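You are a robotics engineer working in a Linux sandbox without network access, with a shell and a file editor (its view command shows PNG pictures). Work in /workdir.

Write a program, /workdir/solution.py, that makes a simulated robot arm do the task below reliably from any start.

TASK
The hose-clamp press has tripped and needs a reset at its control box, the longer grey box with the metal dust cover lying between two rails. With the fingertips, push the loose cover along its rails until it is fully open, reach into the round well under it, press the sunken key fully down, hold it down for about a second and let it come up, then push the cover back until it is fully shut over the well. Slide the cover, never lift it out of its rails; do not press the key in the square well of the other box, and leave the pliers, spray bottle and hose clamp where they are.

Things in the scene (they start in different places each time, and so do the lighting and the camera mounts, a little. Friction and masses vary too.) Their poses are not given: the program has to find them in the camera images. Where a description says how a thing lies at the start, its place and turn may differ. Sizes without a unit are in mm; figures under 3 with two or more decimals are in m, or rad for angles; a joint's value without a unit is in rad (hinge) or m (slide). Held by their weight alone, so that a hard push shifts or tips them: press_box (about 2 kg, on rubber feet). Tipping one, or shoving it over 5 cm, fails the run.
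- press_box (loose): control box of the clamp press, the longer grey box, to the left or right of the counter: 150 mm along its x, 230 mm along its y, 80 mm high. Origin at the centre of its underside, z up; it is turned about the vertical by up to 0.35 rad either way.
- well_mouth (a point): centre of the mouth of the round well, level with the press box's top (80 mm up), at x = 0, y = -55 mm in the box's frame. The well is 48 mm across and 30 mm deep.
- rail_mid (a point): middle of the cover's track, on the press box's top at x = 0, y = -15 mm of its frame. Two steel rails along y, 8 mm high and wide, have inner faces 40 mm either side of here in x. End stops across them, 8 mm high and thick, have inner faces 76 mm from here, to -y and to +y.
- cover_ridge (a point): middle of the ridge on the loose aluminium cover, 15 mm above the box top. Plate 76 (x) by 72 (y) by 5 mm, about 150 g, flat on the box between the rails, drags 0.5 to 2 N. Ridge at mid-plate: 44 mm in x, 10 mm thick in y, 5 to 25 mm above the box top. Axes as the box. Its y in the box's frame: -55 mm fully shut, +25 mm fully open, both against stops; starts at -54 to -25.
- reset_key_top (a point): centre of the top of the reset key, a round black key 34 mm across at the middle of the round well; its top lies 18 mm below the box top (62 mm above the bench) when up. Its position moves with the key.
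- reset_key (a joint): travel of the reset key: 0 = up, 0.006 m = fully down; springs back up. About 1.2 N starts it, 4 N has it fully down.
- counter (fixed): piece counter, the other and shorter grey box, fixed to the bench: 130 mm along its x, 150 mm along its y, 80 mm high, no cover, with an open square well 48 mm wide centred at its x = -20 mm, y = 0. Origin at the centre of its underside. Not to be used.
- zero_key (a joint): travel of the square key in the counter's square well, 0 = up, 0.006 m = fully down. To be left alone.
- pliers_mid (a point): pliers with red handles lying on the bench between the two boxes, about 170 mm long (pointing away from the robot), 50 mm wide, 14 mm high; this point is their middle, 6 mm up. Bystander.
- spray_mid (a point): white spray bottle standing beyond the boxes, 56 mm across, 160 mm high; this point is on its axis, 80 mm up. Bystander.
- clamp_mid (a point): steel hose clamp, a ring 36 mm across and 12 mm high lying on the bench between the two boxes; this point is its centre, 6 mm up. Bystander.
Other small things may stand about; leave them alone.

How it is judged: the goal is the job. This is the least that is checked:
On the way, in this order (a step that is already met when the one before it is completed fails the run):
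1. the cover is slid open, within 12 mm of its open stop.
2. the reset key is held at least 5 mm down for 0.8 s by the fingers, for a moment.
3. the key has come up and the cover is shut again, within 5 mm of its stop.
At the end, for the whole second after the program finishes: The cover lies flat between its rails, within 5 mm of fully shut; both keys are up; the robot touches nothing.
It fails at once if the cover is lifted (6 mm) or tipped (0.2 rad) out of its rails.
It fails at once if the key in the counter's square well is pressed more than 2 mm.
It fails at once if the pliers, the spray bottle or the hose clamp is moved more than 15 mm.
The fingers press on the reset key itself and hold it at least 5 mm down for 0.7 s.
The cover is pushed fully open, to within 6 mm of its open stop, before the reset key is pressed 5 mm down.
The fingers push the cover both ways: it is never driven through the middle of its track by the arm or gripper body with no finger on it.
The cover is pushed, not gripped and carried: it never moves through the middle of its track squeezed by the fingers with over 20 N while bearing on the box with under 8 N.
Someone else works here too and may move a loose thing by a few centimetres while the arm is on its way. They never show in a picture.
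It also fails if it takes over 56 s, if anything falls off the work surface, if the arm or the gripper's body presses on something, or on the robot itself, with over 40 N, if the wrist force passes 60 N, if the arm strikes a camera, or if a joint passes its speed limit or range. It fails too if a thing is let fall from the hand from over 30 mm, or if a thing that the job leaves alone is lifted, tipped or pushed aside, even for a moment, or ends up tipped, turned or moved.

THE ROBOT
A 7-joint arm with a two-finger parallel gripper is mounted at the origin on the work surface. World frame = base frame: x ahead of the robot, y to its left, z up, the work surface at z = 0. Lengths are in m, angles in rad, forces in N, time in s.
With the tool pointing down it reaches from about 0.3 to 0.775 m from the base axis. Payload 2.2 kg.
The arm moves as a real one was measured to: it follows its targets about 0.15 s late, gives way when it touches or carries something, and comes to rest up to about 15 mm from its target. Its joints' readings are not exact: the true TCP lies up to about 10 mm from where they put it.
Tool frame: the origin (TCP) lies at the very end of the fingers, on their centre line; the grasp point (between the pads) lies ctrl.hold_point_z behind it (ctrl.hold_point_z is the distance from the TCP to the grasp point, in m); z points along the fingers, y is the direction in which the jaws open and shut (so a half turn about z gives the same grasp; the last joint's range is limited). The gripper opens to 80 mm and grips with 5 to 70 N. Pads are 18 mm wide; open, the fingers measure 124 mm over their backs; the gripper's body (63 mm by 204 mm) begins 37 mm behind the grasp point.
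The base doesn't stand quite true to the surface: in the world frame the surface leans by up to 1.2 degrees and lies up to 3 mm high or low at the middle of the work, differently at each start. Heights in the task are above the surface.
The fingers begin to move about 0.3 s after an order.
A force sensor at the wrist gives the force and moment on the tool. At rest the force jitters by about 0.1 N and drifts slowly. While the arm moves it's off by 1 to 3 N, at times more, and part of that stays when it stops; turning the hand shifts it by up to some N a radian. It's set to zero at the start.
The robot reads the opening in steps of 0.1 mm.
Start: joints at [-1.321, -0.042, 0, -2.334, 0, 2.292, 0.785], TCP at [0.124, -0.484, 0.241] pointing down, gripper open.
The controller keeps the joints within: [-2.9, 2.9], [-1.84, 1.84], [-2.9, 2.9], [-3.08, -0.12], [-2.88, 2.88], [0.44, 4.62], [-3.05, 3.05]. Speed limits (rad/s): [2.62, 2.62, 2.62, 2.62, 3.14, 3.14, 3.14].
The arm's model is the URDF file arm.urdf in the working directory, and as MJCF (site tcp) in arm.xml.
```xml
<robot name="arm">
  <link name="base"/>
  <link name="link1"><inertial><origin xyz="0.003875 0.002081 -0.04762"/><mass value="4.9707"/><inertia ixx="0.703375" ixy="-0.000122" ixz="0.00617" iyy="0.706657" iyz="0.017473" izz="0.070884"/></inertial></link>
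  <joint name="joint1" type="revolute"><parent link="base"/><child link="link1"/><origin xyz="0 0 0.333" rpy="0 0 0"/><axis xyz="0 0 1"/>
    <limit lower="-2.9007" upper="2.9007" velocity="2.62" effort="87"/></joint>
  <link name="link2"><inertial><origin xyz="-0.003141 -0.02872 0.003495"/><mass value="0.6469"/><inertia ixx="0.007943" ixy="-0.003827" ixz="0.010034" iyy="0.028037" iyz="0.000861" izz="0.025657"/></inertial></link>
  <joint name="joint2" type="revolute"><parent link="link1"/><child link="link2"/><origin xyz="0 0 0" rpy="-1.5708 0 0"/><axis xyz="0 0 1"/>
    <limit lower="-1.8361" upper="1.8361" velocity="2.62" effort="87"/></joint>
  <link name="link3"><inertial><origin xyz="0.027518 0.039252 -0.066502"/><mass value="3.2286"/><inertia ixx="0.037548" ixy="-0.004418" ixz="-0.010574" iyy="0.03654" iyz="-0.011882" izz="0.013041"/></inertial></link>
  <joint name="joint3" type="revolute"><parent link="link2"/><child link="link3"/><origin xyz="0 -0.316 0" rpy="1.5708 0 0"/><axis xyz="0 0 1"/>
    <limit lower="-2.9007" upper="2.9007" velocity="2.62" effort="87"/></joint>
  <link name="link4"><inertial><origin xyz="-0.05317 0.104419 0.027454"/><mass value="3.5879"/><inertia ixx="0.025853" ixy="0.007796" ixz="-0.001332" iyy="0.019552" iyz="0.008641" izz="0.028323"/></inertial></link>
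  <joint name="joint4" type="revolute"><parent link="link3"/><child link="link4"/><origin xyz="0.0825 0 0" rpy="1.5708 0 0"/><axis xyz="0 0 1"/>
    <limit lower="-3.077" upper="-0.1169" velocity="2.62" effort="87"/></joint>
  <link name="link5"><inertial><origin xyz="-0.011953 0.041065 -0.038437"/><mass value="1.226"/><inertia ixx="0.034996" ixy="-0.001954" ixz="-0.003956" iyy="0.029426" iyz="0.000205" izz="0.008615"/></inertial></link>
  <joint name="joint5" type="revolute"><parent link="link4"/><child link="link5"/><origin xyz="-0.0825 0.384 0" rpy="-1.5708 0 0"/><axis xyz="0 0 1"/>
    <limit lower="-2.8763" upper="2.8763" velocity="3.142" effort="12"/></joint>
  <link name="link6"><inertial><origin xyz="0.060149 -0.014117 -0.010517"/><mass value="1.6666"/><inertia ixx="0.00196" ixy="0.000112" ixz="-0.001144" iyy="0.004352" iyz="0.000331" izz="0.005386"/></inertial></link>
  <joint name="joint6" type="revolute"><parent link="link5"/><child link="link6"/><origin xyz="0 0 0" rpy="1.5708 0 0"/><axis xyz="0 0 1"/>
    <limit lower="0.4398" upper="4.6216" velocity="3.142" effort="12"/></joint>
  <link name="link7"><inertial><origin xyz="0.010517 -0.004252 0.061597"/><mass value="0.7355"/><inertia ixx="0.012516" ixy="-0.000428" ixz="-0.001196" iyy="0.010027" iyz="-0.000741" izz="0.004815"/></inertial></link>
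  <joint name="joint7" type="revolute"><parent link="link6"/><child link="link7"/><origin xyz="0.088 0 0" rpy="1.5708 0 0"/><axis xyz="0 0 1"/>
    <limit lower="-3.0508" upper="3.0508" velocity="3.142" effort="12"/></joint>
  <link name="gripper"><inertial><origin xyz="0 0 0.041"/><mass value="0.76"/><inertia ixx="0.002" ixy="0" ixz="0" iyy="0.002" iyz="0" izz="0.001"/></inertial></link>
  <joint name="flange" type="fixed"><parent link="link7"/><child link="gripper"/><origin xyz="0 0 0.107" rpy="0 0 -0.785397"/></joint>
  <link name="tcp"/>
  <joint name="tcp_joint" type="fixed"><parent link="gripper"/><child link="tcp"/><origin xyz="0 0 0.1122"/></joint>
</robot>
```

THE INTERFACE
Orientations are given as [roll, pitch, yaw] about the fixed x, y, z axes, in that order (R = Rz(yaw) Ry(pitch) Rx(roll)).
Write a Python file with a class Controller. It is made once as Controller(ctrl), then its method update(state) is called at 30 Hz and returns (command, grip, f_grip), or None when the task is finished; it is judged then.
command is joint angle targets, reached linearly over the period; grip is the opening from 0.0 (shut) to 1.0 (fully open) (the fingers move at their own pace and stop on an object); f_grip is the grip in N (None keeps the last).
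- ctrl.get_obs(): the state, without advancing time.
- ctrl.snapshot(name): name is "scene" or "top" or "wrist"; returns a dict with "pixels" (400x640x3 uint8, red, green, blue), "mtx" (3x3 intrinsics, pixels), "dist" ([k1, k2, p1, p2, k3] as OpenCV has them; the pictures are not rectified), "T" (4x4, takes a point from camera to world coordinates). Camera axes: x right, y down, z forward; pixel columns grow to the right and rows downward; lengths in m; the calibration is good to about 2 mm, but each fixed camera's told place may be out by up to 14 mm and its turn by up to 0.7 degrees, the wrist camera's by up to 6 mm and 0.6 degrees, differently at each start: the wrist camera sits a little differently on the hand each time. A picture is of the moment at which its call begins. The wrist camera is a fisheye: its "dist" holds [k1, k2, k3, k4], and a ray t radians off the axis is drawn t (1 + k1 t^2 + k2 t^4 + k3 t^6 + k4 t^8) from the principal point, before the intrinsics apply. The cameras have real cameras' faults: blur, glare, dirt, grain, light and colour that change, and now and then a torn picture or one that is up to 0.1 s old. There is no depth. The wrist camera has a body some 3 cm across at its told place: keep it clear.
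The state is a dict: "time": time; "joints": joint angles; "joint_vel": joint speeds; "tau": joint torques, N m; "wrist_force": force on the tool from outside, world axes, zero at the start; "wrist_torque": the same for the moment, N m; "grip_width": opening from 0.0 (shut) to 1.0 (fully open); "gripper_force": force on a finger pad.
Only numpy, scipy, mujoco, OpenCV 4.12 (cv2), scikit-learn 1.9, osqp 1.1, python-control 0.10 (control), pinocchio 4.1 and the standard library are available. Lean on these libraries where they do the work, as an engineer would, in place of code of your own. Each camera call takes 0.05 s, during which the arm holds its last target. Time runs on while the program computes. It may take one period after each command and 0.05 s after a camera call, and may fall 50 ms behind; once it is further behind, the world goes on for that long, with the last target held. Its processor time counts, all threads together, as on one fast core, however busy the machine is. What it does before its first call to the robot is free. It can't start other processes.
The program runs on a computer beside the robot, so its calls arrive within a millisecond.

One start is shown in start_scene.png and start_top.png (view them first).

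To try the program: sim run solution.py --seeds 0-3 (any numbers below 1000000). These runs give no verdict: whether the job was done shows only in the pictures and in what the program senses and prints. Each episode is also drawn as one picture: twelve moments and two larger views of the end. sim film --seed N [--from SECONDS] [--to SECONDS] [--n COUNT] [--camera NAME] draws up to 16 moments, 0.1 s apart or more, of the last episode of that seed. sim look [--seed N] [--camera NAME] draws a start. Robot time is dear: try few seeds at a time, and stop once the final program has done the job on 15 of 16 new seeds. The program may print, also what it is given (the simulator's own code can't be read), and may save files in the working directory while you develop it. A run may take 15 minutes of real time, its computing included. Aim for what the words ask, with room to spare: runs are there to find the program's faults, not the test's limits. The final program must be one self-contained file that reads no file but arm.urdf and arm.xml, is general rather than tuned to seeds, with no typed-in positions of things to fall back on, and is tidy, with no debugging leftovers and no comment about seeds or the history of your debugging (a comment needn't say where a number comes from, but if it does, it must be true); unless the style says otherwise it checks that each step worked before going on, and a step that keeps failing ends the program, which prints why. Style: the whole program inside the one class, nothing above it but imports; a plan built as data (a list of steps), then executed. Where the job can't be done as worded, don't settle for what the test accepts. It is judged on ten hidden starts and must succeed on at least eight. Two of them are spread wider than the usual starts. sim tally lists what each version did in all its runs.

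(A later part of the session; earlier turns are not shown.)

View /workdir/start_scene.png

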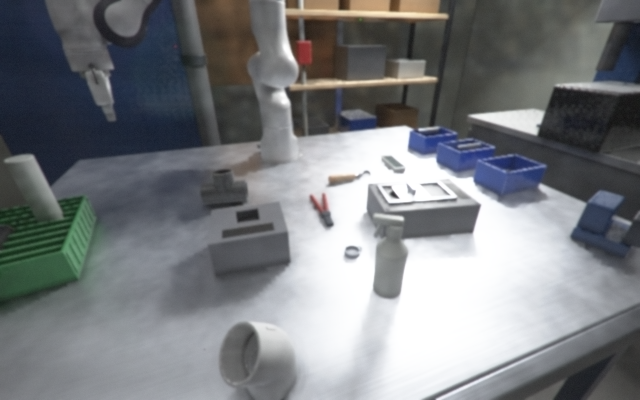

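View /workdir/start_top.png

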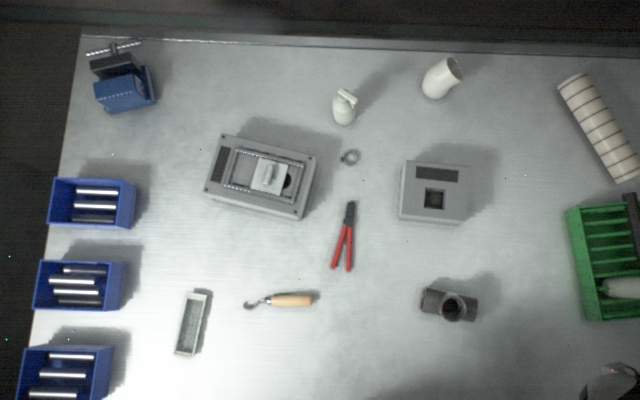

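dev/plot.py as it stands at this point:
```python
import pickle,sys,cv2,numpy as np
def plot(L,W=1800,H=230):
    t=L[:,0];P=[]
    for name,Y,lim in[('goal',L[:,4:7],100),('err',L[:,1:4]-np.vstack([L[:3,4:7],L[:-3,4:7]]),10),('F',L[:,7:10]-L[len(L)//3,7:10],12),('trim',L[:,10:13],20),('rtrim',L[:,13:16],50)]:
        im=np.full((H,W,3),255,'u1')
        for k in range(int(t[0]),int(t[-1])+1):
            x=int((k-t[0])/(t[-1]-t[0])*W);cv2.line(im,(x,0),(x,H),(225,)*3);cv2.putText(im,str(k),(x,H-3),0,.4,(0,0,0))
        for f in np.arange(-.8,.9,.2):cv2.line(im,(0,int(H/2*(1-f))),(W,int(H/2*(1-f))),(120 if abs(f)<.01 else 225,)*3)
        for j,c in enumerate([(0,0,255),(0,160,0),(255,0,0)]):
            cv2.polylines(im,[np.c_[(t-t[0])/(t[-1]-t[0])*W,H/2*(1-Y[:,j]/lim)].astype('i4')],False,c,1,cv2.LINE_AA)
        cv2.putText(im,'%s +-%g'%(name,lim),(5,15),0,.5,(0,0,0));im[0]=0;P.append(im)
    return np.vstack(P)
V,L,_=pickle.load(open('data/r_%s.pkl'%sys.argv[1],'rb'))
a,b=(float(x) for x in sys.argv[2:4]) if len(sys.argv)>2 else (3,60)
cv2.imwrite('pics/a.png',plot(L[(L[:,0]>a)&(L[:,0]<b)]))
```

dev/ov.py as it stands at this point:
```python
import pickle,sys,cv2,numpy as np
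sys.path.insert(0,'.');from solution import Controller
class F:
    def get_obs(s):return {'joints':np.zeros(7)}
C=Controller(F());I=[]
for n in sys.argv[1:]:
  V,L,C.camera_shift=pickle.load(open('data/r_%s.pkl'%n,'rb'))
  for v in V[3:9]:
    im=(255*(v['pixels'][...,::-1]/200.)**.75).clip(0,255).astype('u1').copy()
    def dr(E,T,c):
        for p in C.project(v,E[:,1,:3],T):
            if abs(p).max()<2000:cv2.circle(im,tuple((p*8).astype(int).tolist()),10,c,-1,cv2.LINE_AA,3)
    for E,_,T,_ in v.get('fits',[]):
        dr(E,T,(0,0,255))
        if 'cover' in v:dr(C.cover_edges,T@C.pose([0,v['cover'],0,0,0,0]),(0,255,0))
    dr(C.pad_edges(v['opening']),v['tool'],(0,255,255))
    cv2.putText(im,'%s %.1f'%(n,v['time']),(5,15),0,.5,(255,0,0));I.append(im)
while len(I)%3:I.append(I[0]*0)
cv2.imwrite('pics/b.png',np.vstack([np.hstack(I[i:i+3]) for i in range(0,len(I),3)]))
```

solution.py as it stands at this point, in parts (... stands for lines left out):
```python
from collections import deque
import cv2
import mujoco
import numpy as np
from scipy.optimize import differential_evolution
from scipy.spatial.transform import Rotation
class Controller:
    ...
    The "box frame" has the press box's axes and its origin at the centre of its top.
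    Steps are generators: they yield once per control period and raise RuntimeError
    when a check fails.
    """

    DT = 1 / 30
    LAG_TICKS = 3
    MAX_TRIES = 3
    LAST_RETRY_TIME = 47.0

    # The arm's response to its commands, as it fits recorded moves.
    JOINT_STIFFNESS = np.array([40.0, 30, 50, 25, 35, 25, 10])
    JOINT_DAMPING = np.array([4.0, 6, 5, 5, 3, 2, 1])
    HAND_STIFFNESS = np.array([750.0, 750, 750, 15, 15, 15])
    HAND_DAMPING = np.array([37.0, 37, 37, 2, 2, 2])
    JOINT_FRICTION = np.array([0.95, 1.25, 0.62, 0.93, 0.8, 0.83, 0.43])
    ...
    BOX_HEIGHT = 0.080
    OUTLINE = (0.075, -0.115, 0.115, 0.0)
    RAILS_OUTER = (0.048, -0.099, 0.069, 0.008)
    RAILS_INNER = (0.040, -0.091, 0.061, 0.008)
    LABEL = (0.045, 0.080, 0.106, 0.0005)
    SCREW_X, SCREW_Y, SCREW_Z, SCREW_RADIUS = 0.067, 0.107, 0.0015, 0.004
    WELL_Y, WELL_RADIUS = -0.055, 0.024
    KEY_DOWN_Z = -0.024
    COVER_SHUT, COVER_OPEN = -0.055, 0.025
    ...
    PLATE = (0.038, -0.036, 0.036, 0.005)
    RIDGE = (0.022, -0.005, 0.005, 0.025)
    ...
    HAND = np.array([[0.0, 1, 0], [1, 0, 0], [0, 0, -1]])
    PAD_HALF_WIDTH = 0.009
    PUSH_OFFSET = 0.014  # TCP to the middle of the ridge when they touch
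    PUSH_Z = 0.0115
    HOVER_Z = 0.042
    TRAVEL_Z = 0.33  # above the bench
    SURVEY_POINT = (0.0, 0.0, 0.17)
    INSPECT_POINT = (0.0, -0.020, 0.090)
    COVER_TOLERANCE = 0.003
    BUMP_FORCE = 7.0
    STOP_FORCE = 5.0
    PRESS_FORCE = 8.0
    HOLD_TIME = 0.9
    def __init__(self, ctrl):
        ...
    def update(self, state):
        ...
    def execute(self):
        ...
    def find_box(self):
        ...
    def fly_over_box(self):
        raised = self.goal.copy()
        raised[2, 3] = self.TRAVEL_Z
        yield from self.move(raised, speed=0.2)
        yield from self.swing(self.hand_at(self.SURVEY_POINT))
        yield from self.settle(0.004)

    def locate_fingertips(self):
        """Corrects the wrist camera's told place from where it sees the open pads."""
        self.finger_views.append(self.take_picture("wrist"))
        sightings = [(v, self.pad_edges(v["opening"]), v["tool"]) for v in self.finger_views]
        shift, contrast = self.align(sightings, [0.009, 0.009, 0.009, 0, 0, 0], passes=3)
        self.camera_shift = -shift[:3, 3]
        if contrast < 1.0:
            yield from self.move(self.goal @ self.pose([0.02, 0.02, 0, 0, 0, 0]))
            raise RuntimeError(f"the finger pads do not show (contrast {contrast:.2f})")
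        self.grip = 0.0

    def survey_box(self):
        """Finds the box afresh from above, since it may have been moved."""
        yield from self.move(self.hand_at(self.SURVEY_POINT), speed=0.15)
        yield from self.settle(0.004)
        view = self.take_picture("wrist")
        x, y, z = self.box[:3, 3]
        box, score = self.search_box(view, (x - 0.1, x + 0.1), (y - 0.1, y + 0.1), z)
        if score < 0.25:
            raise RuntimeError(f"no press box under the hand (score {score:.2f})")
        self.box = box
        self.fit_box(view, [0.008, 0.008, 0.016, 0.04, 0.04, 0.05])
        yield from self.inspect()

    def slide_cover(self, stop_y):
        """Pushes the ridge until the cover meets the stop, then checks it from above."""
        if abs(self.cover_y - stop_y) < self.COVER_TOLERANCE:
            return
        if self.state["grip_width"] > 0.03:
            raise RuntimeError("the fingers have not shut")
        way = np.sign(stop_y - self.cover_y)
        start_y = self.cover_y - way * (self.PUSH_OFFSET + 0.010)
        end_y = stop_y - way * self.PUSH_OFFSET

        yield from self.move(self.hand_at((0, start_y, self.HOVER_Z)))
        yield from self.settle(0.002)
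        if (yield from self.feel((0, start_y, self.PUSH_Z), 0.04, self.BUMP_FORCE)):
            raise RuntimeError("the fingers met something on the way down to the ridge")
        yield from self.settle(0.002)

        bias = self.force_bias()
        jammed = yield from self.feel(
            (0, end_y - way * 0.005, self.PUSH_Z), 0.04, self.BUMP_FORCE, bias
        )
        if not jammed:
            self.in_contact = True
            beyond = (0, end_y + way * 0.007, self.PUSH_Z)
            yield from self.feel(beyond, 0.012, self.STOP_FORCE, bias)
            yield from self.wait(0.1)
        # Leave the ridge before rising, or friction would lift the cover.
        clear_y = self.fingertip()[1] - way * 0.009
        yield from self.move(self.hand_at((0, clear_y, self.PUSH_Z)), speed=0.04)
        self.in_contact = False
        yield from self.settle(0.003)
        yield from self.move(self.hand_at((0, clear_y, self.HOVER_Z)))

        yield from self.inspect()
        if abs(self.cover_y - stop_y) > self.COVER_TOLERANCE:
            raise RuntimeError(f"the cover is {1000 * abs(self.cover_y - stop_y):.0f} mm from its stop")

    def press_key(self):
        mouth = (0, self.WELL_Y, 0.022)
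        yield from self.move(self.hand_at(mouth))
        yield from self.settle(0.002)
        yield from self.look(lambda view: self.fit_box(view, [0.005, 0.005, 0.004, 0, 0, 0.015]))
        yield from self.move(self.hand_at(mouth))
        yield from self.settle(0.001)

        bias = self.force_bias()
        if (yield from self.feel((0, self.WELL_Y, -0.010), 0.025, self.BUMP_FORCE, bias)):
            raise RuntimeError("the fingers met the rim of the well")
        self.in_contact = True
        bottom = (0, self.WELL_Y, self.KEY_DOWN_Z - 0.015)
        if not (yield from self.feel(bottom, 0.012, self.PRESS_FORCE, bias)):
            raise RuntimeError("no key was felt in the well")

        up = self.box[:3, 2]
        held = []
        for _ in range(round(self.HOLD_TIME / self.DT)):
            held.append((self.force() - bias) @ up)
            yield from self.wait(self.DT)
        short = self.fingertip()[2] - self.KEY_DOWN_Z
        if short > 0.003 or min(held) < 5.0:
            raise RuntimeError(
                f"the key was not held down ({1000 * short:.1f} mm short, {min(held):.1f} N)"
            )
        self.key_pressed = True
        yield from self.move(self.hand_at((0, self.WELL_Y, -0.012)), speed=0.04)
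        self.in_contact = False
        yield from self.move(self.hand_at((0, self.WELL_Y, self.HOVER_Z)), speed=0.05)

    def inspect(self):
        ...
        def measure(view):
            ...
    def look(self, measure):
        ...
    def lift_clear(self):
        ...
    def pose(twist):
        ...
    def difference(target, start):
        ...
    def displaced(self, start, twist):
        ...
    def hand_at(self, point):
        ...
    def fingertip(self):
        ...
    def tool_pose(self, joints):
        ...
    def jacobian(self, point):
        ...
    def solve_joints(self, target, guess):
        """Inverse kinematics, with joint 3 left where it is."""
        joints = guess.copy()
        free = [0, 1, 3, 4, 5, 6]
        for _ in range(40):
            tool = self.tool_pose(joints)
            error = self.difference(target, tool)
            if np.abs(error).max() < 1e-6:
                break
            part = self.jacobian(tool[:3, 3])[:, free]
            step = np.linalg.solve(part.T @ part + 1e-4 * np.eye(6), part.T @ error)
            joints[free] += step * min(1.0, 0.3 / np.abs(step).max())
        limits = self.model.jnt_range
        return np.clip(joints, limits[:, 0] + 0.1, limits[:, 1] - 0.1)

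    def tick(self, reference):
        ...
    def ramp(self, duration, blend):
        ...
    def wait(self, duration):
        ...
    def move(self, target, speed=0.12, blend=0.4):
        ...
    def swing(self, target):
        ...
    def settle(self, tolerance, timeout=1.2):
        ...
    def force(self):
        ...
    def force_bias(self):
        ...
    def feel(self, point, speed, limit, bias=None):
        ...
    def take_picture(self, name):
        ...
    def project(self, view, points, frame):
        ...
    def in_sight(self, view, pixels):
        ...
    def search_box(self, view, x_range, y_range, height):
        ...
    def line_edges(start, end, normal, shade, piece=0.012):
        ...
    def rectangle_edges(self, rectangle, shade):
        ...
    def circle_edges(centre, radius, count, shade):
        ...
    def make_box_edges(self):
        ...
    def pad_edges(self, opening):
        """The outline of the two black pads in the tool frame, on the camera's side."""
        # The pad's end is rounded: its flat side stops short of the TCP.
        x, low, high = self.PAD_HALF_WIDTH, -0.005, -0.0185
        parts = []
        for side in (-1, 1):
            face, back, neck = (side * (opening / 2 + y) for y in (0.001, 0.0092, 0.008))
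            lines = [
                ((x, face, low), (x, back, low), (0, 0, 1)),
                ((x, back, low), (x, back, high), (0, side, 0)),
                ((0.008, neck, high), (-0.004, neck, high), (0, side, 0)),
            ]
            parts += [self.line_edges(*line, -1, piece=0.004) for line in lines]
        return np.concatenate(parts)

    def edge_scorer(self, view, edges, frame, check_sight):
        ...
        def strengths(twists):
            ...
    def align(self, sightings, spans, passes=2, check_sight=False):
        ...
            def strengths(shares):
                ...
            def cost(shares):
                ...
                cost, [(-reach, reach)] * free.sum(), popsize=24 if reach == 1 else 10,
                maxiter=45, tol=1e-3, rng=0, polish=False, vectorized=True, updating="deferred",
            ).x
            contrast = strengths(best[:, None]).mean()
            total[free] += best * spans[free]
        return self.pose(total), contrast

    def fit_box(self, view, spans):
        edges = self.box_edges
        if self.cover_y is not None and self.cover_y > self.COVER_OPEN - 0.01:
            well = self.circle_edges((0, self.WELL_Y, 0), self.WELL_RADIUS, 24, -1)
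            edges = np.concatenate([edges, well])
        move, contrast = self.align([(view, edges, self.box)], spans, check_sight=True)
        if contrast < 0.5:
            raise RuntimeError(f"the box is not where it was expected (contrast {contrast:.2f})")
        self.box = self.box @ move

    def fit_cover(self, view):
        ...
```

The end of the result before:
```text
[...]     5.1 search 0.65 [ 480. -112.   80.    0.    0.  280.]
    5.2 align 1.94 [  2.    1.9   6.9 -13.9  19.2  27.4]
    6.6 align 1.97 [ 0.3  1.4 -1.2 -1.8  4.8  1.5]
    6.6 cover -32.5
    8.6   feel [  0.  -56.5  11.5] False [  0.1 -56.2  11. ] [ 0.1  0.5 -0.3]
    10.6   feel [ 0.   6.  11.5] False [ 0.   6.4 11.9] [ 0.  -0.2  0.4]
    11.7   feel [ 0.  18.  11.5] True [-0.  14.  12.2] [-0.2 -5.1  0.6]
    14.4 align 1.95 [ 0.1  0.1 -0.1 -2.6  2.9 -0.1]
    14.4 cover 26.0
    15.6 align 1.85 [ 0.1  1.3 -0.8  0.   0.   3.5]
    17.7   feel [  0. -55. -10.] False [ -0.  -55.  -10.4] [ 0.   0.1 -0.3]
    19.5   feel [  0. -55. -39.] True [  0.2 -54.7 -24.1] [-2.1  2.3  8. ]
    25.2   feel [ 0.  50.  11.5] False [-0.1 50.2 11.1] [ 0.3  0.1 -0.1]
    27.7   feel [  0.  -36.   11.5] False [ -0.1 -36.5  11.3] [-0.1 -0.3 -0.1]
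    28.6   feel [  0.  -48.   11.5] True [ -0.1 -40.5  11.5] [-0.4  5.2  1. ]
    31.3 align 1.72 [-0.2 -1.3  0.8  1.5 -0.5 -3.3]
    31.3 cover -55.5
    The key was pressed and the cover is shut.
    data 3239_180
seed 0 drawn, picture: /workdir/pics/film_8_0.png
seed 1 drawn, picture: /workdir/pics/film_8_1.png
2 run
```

```bash
cd /workdir; python dev/plot.py 3316_-102 4 32; python dev/ov.py 3316_-102 3239_180
```

View /workdir/pics/a.png

View /workdir/pics/b.png

View /workdir/pics/film_8_0.png

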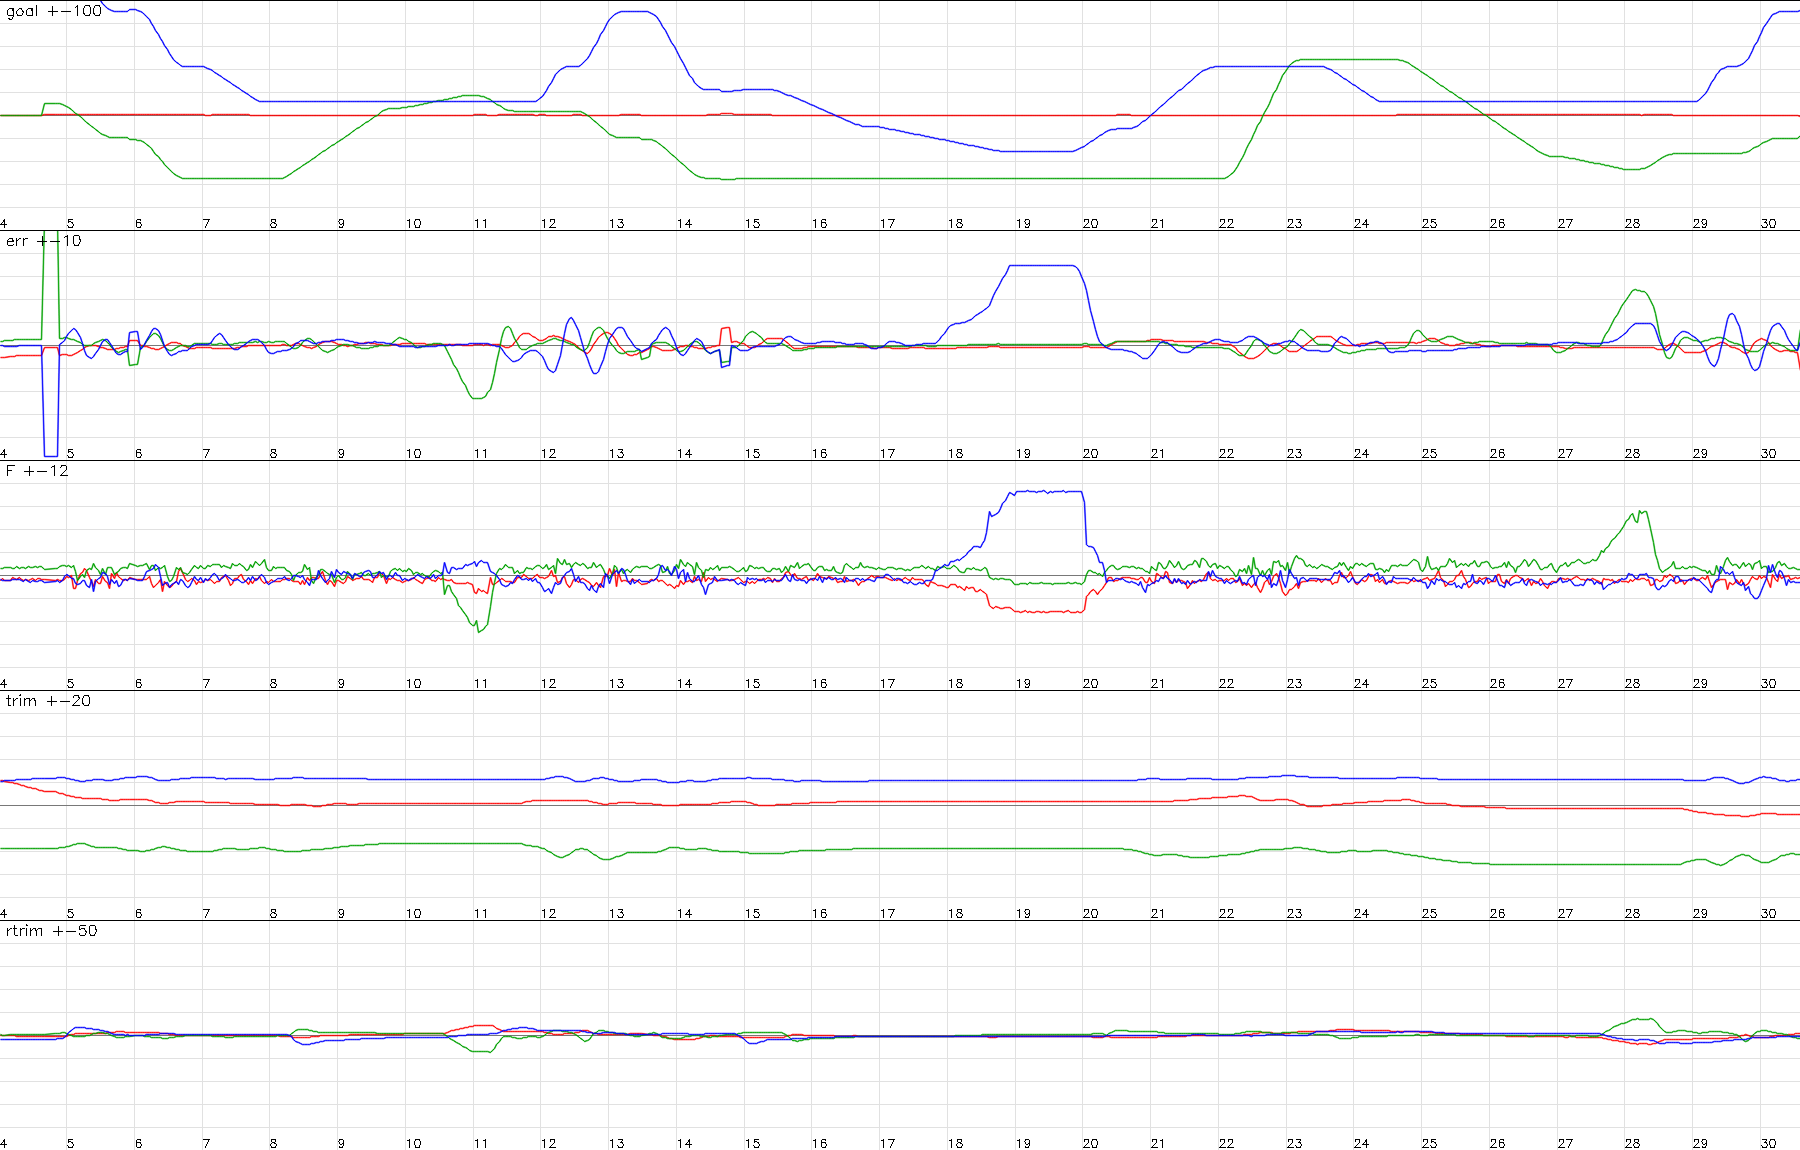

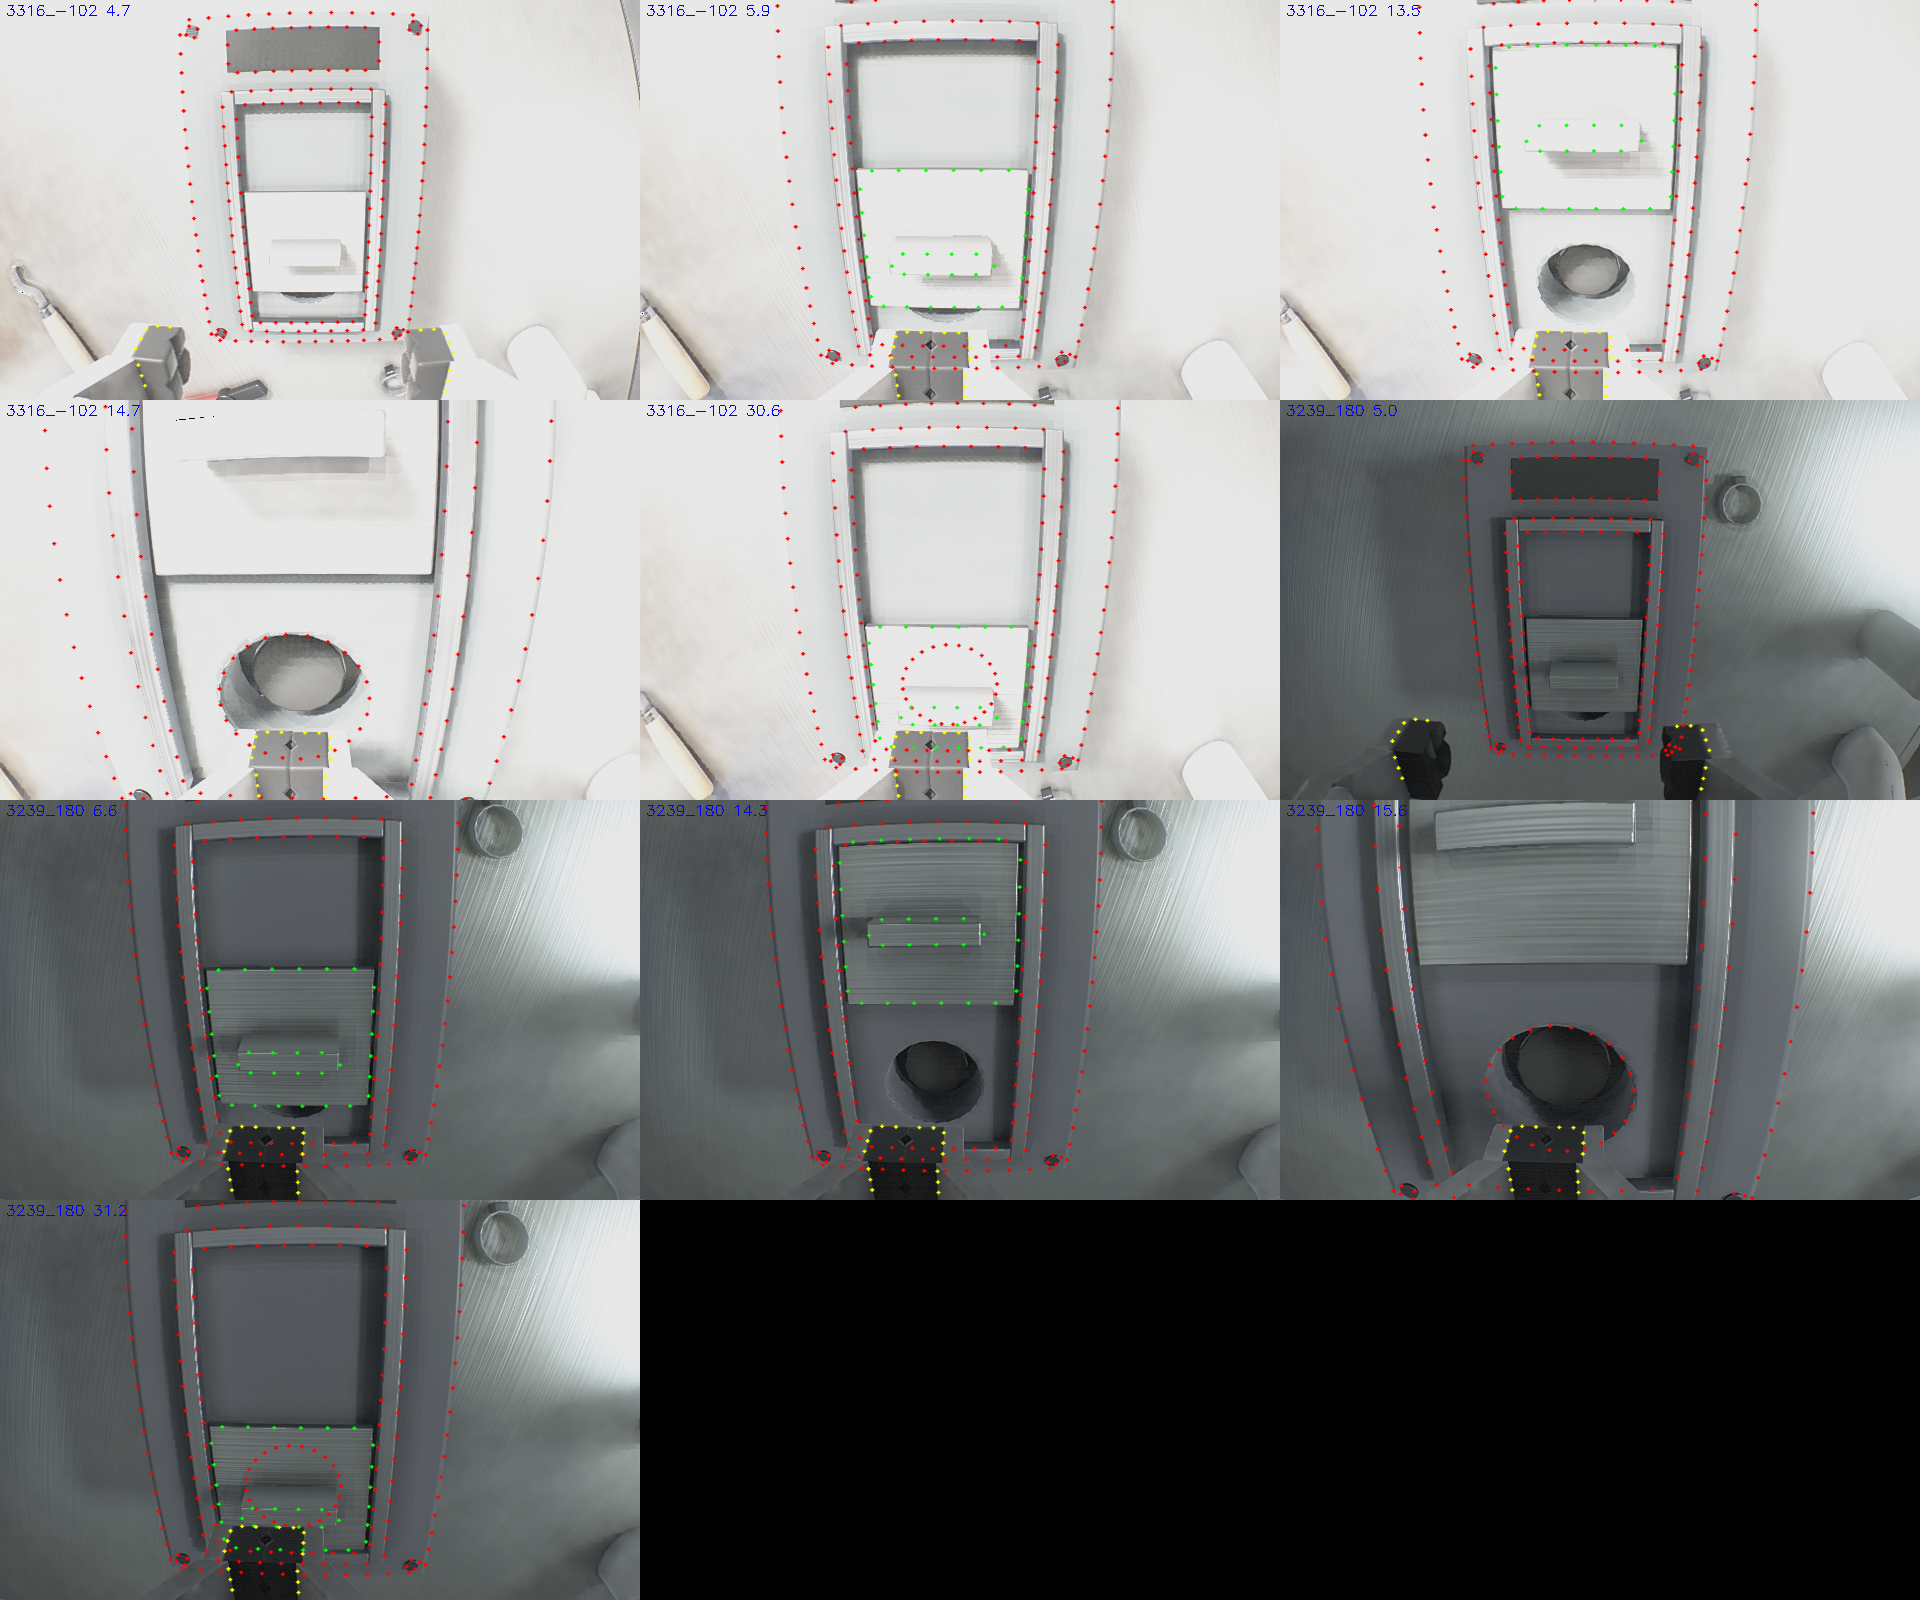

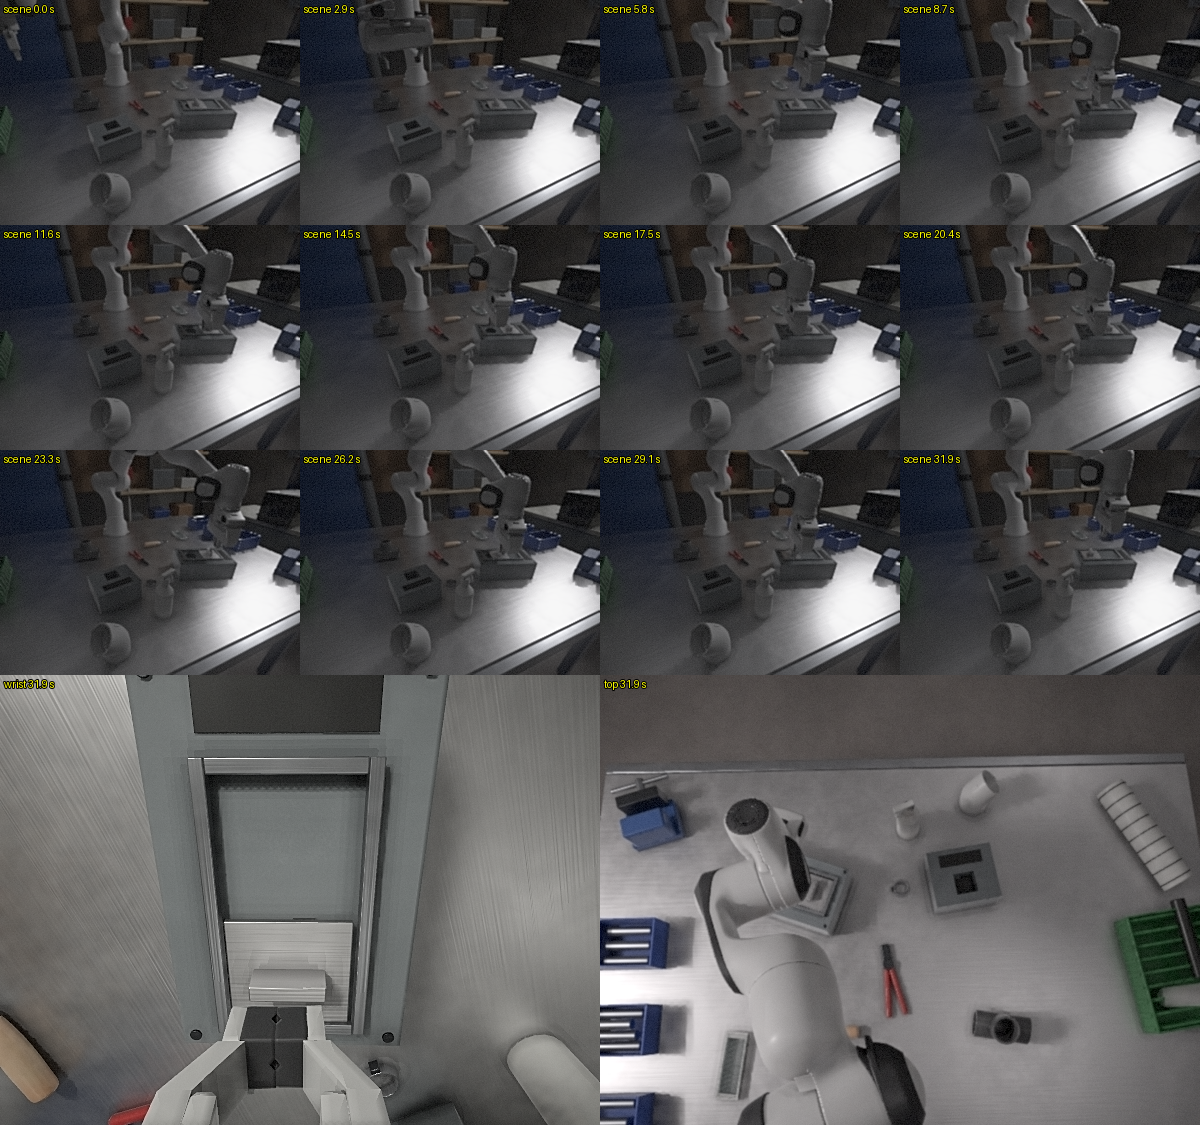

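```bash
cd /workdir; python - <<'E'
s=open('solution.py').read()
def rep(a,b):
    global s
    assert a in s,a
    s=s.replace(a,b)
a=s.index('    def locate_fingertips');b=s.index('    def survey_box')
s=s[:a]+'''    def locate_fingertips(self):
        """Shuts the fingers; corrects the wrist camera's told place from where it sees them."""
        self.finger_views.append(self.take_picture("wrist"))
        self.grip = 0.0
        yield from self.wait(1.4)
        if self.state["grip_width"] > 0.03:
            raise RuntimeError("the fingers have not shut")
        self.finger_views.append(self.take_picture("wrist"))
        sightings = [(v, self.pad_edges(v["opening"]), v["tool"]) for v in self.finger_views]
        self.camera_shift = np.zeros(3)
        shift, contrast = self.align(sightings, [0.009, 0.009, 0.009, 0, 0, 0], passes=3)
        if contrast < 1.0:
            raise RuntimeError(f"the finger pads do not show (contrast {contrast:.2f})")
        self.camera_shift = -shift[:3, 3]

'''+s[b:]
rep('''        if self.state["grip_width"] > 0.03:
            raise RuntimeError("the fingers have not shut")
        way''','''        way''')
rep("(0.001, 0.0092, 0.008)","(0.001, 0.009, 0.0079)")
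rep('''        self.key_pressed = True
        yield from self.move(self.hand_at((0, self.WELL_Y, -0.012)), speed=0.04)
        self.in_contact = False
''','''
        # A key that comes up keeps pushing on the fingers as they rise.
        down = self.fingertip()[2]
        following = []
        for _ in self.move(self.hand_at((0, self.WELL_Y, down + 0.012)), speed=0.02):
            yield
            if 0.001 < self.fingertip()[2] - down < 0.004:
                following.append(self.force() @ up)
        self.in_contact = False
        yield from self.wait(0.2)
        if not following or np.mean(following) - self.force_bias() @ up < 0.7:
            raise RuntimeError("the key was not felt to come up")
        self.key_pressed = True
''')
rep('''        yield from self.look(lambda view: self.fit_box(view, [0.005, 0.005, 0.004, 0, 0, 0.015]))
''','''        spans = [0.005, 0.005, 0.004, 0, 0, 0.015]
        yield from self.look(lambda view: self.fit_box(view, spans, well_shows=True))
''')
rep('''    def fit_box(self, view, spans):''','''    def fit_box(self, view, spans, well_shows=False):''')
rep('''if self.cover_y is not None and self.cover_y > self.COVER_OPEN - 0.01:''','''if well_shows:''')
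rep('''            joints[free] += step * min(1.0, 0.3 / np.abs(step).max())
''','''            joints[free] += step * min(1.0, 0.3 / np.abs(step).max())
            joints[3] = min(joints[3], self.STRAIGHTEST_ELBOW)
''')
rep('''    MAX_TRIES = 3
''','''    STRAIGHTEST_ELBOW = -0.55
    MAX_TRIES = 3
''')
open('solution.py','w').write(s)
E
cat solution.py dev/wrap.py > dev/dbg.py; sim run dev/dbg.py --seeds 2-7
```

```text
seed 2: ran (34.08 s, 0.39 s of it while the program computed)
  peaks (forces smoothed over 0.04 s; joint_speed as a share of its limit): {'wrist_N': 9.62, 'joint_speed': 0.39}
  printed:
    0.5 search 0.50 [ 473.  109.   80.    0.    0. -280.]
    5.4 align 2.11 [-4.4  1.3  0.7  0.   0.   0. ]
    6.0 search 0.56 [ 466.   98.   80.    0.    0. -320.]
    6.1 align 1.56 [-0.4  0.4  2.5 -0.5  3.7 21.1]
    7.5 align 1.43 [ -1.7   1.6  -1.1  -2.4 -13.5  -0.6]
    7.5 cover -38.5
    9.5   feel [  0.  -62.5  11.5] False [  0.  -62.3  11.1] [-0.1 -0.4 -0.4]
    11.6   feel [ 0.   6.  11.5] False [ 0.   6.5 11.5] [-0.   0.3  0.4]
    12.7   feel [ 0.  18.  11.5] True [ 0.  12.8 11.5] [-0.  -5.3  1.9]
    15.4 align 1.47 [ 0.8  0.3  2.4  1.5 -4.5  0.6]
    15.4 cover 25.0
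    16.6 align 1.30 [-1.5  1.4  0.1  0.   0.   2.7]
    18.6   feel [  0. -55. -10.] False [  0.2 -54.9 -10.4] [-0.1  0.2 -0.7]
    20.3   feel [  0. -55. -39.] True [ -0.2 -54.7 -25.1] [-3.5 -0.9  8.3]
    26.5   feel [ 0.  49.  11.5] False [-0.3 49.  10.9] [ 0.3  0.1 -0.3]
    29.0   feel [  0.  -36.   11.5] False [ -0.1 -36.6  11.7] [ 0.1  0.4 -0.1]
    30.0   feel [  0.  -48.   11.5] True [ -0.1 -41.7  12.5] [-0.9  5.3  0.4]
    32.7 align 1.57 [ 1.5 -1.5 -0.1  1.5 -0.2 -3.6]
    32.8 cover -55.0
    The key was pressed and the cover is shut.
    data 3179_128
seed 3: ran (35.01 s, 0.42 s of it while the program computed)
  peaks (forces smoothed over 0.04 s; joint_speed as a share of its limit): {'wrist_N': 10.18, 'joint_speed': 0.32}
  printed:
    0.5 search 0.65 [ 591. -253.   80.    0.    0.   80.]
    5.9 align 2.46 [ 0.8  1.1 -2.4  0.   0.   0. ]
    6.5 search 0.57 [ 586. -260.   80.    0.    0.   40.]
    6.6 align 2.02 [  0.5   3.9   1.  -24.  -11.9   6.3]
    7.9 align 1.76 [ 0.8  2.5 -0.3 -2.6 -3.   1.2]
    8.0 cover -43.0
    10.0   feel [  0.  -67.   11.5] False [  0.2 -66.6  11. ] [ 0.   0.  -0.3]
    12.2   feel [ 0.   6.  11.5] False [ 0.   6.5 11.7] [-0.  -0.1  0.7]
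    13.4   feel [ 0.  18.  11.5] False [ 0.1 14.1 12.4] [ 0.1 -4.6  0.5]
    16.1 align 1.72 [ 0.   0.1  0.1 -0.4 -2.   0.6]
    16.1 cover 25.0
    17.3 align 1.48 [ 0.7  1.6 -0.2  0.   0.  -2.5]
    19.3   feel [  0. -55. -10.] False [  0.1 -54.7 -10.2] [-0.1 -0.2  0. ]
    21.2   feel [  0. -55. -39.] True [  0.1 -54.5 -24.5] [-2.6  2.4  8.2]
    27.5   feel [ 0.  49.  11.5] False [-0.  49.4 11.2] [-0.3  0.1 -0.8]
    30.0   feel [  0.  -36.   11.5] False [ -0.1 -36.5  11.4] [-0.1 -0.1  0.7]
    31.0   feel [  0.  -48.   11.5] True [ -0.2 -40.8  11.7] [-0.7  5.2  1.7]
    33.7 align 1.74 [-0.7 -1.7  0.2 -0.7  0.2  2.8]
    33.7 cover -55.0
    The key was pressed and the cover is shut.
    data 3100_65
seed 4: ran (33.87 s, 0.39 s of it while the program computed)
  peaks (forces smoothed over 0.04 s; joint_speed as a share of its limit): {'wrist_N': 9.6, 'joint_speed': 0.38}
  printed:
    0.5 search 0.57 [ 565.  141.   80.    0.    0. -320.]
    5.4 align 2.56 [0.9 0.8 4.9 0.  0.  0. ]
    6.0 search 0.51 [ 584.  136.   80.    0.    0. -320.]
    6.1 align 1.91 [  2.3  -0.2   5.7 -29.6  31.9  19.4]
    7.5 align 1.70 [-0.9  1.4 -1.1  3.7  1.3  4.1]
    7.5 cover -28.5
    9.5   feel [  0.  -52.5  11.5] False [ -0.1 -52.3  11.1] [ 0.5 -0.   0.1]
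    11.4   feel [ 0.   6.  11.5] False [ 0.   6.5 11.5] [-0.3 -0.  -0. ]
    12.5   feel [ 0.  18.  11.5] True [ 0.  13.3 11.6] [-0.5 -5.1  1.2]
    15.2 align 1.62 [ 0.1  0.3 -0.  -2.9  4.7 -0.8]
    15.2 cover 24.0
    16.4 align 1.32 [-1.5  0.8  0.9  0.   0.  -0.1]
    18.4   feel [  0. -55. -10.] False [ -0.1 -54.7 -10.2] [ 0.2 -0.4 -0.5]
    20.2   feel [  0. -55. -39.] True [ -0.  -54.6 -23.3] [-3.  -0.9  8.2]
    26.5   feel [ 0.  48.  11.5] False [ 0.1 47.6 11.1] [-0.5  0.1 -0.2]
    29.0   feel [  0.  -36.   11.5] False [ -0.1 -36.5  11.6] [0.1 0.3 0.2]
    29.9   feel [  0.  -48.   11.5] True [ -0.1 -41.   12.8] [0.1 5.3 0.6]
    32.6 align 1.69 [ 1.6 -1.  -0.7  0.1  0.5 -0.3]
    32.6 cover -56.0
    The key was pressed and the cover is shut.
    data 3207_67
seed 5: ran (34.19 s, 0.34 s of it while the program computed)
  peaks (forces smoothed over 0.04 s; joint_speed as a share of its limit): {'wrist_N': 10.2, 'joint_speed': 0.32}
  printed:
    0.5 search 0.68 [ 411. -213.   80.    0.    0. -160.]
    5.8 align 2.53 [4.1 2.2 3.  0.  0.  0. ]
    6.3 search 0.58 [ 416. -226.   80.    0.    0. -160.]
    6.4 align 2.19 [ -0.3   0.9  -2.2  10.3 -35.3  -1.8]
    7.9 align 2.15 [-0.2  2.2 -0.7 -2.7 -8.7  0. ]
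    7.9 cover -35.5
    9.9   feel [  0.  -59.5  11.5] False [  0.1 -59.4  11.1] [-0.5  0.3 -0.1]
    11.9   feel [ 0.   6.  11.5] False [-0.   6.4 11.9] [ 0.3 -0.5  0.6]
    13.1   feel [ 0.  18.  11.5] True [ 0.  13.9 12.1] [-0.1 -5.   0.6]
    15.8 align 2.05 [-0.1  0.2 -0.2 -3.3 -3.   0.8]
    15.8 cover 24.5
    17.0 align 1.65 [-0.3  0.9  0.3  0.   0.  -0.1]
    19.0   feel [  0. -55. -10.] False [  0.1 -55.1 -10.4] [-0.1  0.1 -0.3]
    20.6   feel [  0. -55. -39.] True [ -0.2 -55.2 -22.4] [-2.6  0.7  8.3]
    26.9   feel [ 0.  48.5 11.5] False [ 0.1 48.4 11. ] [-0.   0.3 -0.4]
    29.3   feel [  0.  -36.   11.5] False [ -0.1 -36.5  11.4] [-0.1 -0.2  0. ]
    30.2   feel [  0.  -48.   11.5] True [ -0.1 -40.3  11.5] [-0.   5.   1.3]
    32.9 align 2.11 [ 0.3 -1.  -0.2  2.3 -1.9 -0.3]
    32.9 cover -56.0
    The key was pressed and the cover is shut.
    data 3183_53
seed 6: ran (34.76 s, 0.31 s of it while the program computed)
  peaks (forces smoothed over 0.04 s; joint_speed as a share of its limit): {'wrist_N': 9.82, 'joint_speed': 0.38}
  printed:
    0.4 search 0.67 [489. 187.  80.   0.   0. -80.]
    5.5 align 2.51 [ 0.4  2.6 -4.2  0.   0.   0. ]
    6.1 search 0.59 [498. 180.  80.   0.   0. -80.]
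    6.2 align 2.13 [  1.9   1.5   7.5 -14.7  29.4 -16.7]
    7.5 align 1.89 [-0.8  1.3 -0.7  2.1 -0.7  1.6]
    7.5 cover -53.0
    9.8   feel [  0.  -77.   11.5] False [  0.  -76.6  11.2] [ 0.  -0.1 -0.3]
    12.3   feel [ 0.   6.  11.5] False [ 0.1  6.4 11.5] [ 0.2 -0.3  0.3]
    13.4   feel [ 0.  18.  11.5] True [ 0.1 13.7 11.5] [-0.2 -5.1  1.1]
    16.2 align 1.82 [-0.   0.2  0.2 -2.5 -0.3  2. ]
    16.2 cover 24.5
    17.3 align 1.63 [-0.6  1.  -0.4  0.   0.  -1.1]
    19.4   feel [  0. -55. -10.] False [ -0.3 -54.9 -10.2] [ 0.2 -0.1  0. ]
    21.1   feel [  0. -55. -39.] True [ -0.1 -54.7 -23.2] [-3.3 -0.6  8.2]
    27.4   feel [ 0.  48.5 11.5] False [ 0.2 48.1 11.1] [-0.3 -0.  -0.2]
    29.9   feel [  0.  -36.   11.5] False [ -0.1 -36.5  11.6] [ 0.2  0.1 -0.3]
    30.7   feel [  0.  -48.   11.5] True [ -0.1 -40.5  12.3] [-0.   5.1  0.1]
    33.5 align 1.90 [ 0.6 -1.2  0.3  1.8 -0.3 -0.9]
    33.5 cover -55.5
    The key was pressed and the cover is shut.
    data 3588_-22
seed 7: ran (34.45 s, 0.3 s of it while the program computed)
  peaks (forces smoothed over 0.04 s; joint_speed as a share of its limit): {'wrist_N': 9.95, 'joint_speed': 0.32}
  printed:
    0.4 search 0.56 [ 589. -195.   80.    0.    0. -160.]
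    5.6 align 2.15 [ 0.2 -1.1 -1.1  0.   0.   0. ]
    6.1 search 0.64 [ 588. -206.   80.    0.    0. -200.]
    6.2 align 2.08 [ 0.8  0.2  2.5 -9.7  1.9  0.3]
    7.6 align 1.81 [-0.6  2.5 -1.2 -3.9  6.1  3.6]
    7.6 cover -46.0
    9.7   feel [  0.  -70.   11.5] False [  0.  -69.6  11.1] [-0.   0.4  0. ]
    11.9   feel [ 0.   6.  11.5] False [ 0.   6.6 11.5] [-0.1  0.3  0.4]
    13.2   feel [ 0.  18.  11.5] False [ 0.1 14.2 11.7] [-0.2 -4.4  0.8]
    15.8 align 1.76 [ 0.2  0.2  0.2 -2.4  4.6  2. ]
    15.8 cover 24.5
    16.9 align 1.42 [-0.5  1.2 -1.   0.   0.  -2.6]
    19.0   feel [  0. -55. -10.] False [ -0.  -54.7 -10.2] [-0.2 -0.1 -0. ]
    20.7   feel [  0. -55. -39.] True [  0.1 -54.6 -22.8] [-2.9  1.5  8.2]
    27.0   feel [ 0.  48.5 11.5] False [-0.2 48.8 11.3] [ 0.1 -0.1 -0.6]
    29.5   feel [  0.  -36.   11.5] False [  0.  -36.4  11.5] [0.2 0.5 0.4]
    30.4   feel [  0.  -48.   11.5] True [ -0.1 -40.1  11.6] [-0.9  5.1  1.2]
    33.1 align 1.81 [ 0.5 -1.4  1.  -1.9  1.7  1.4]
    33.1 cover -55.5
    The key was pressed and the cover is shut.
    data 2873_-163
seed 2 drawn, picture: /workdir/pics/film_14_2.png
seed 3 drawn, picture: /workdir/pics/film_14_3.png
seed 4 drawn, picture: /workdir/pics/film_14_4.png
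seed 5 drawn, picture: /workdir/pics/film_14_5.png
seed 6 drawn, picture: /workdir/pics/film_14_6.png
seed 7 drawn, picture: /workdir/pics/film_14_7.png
6 run
```

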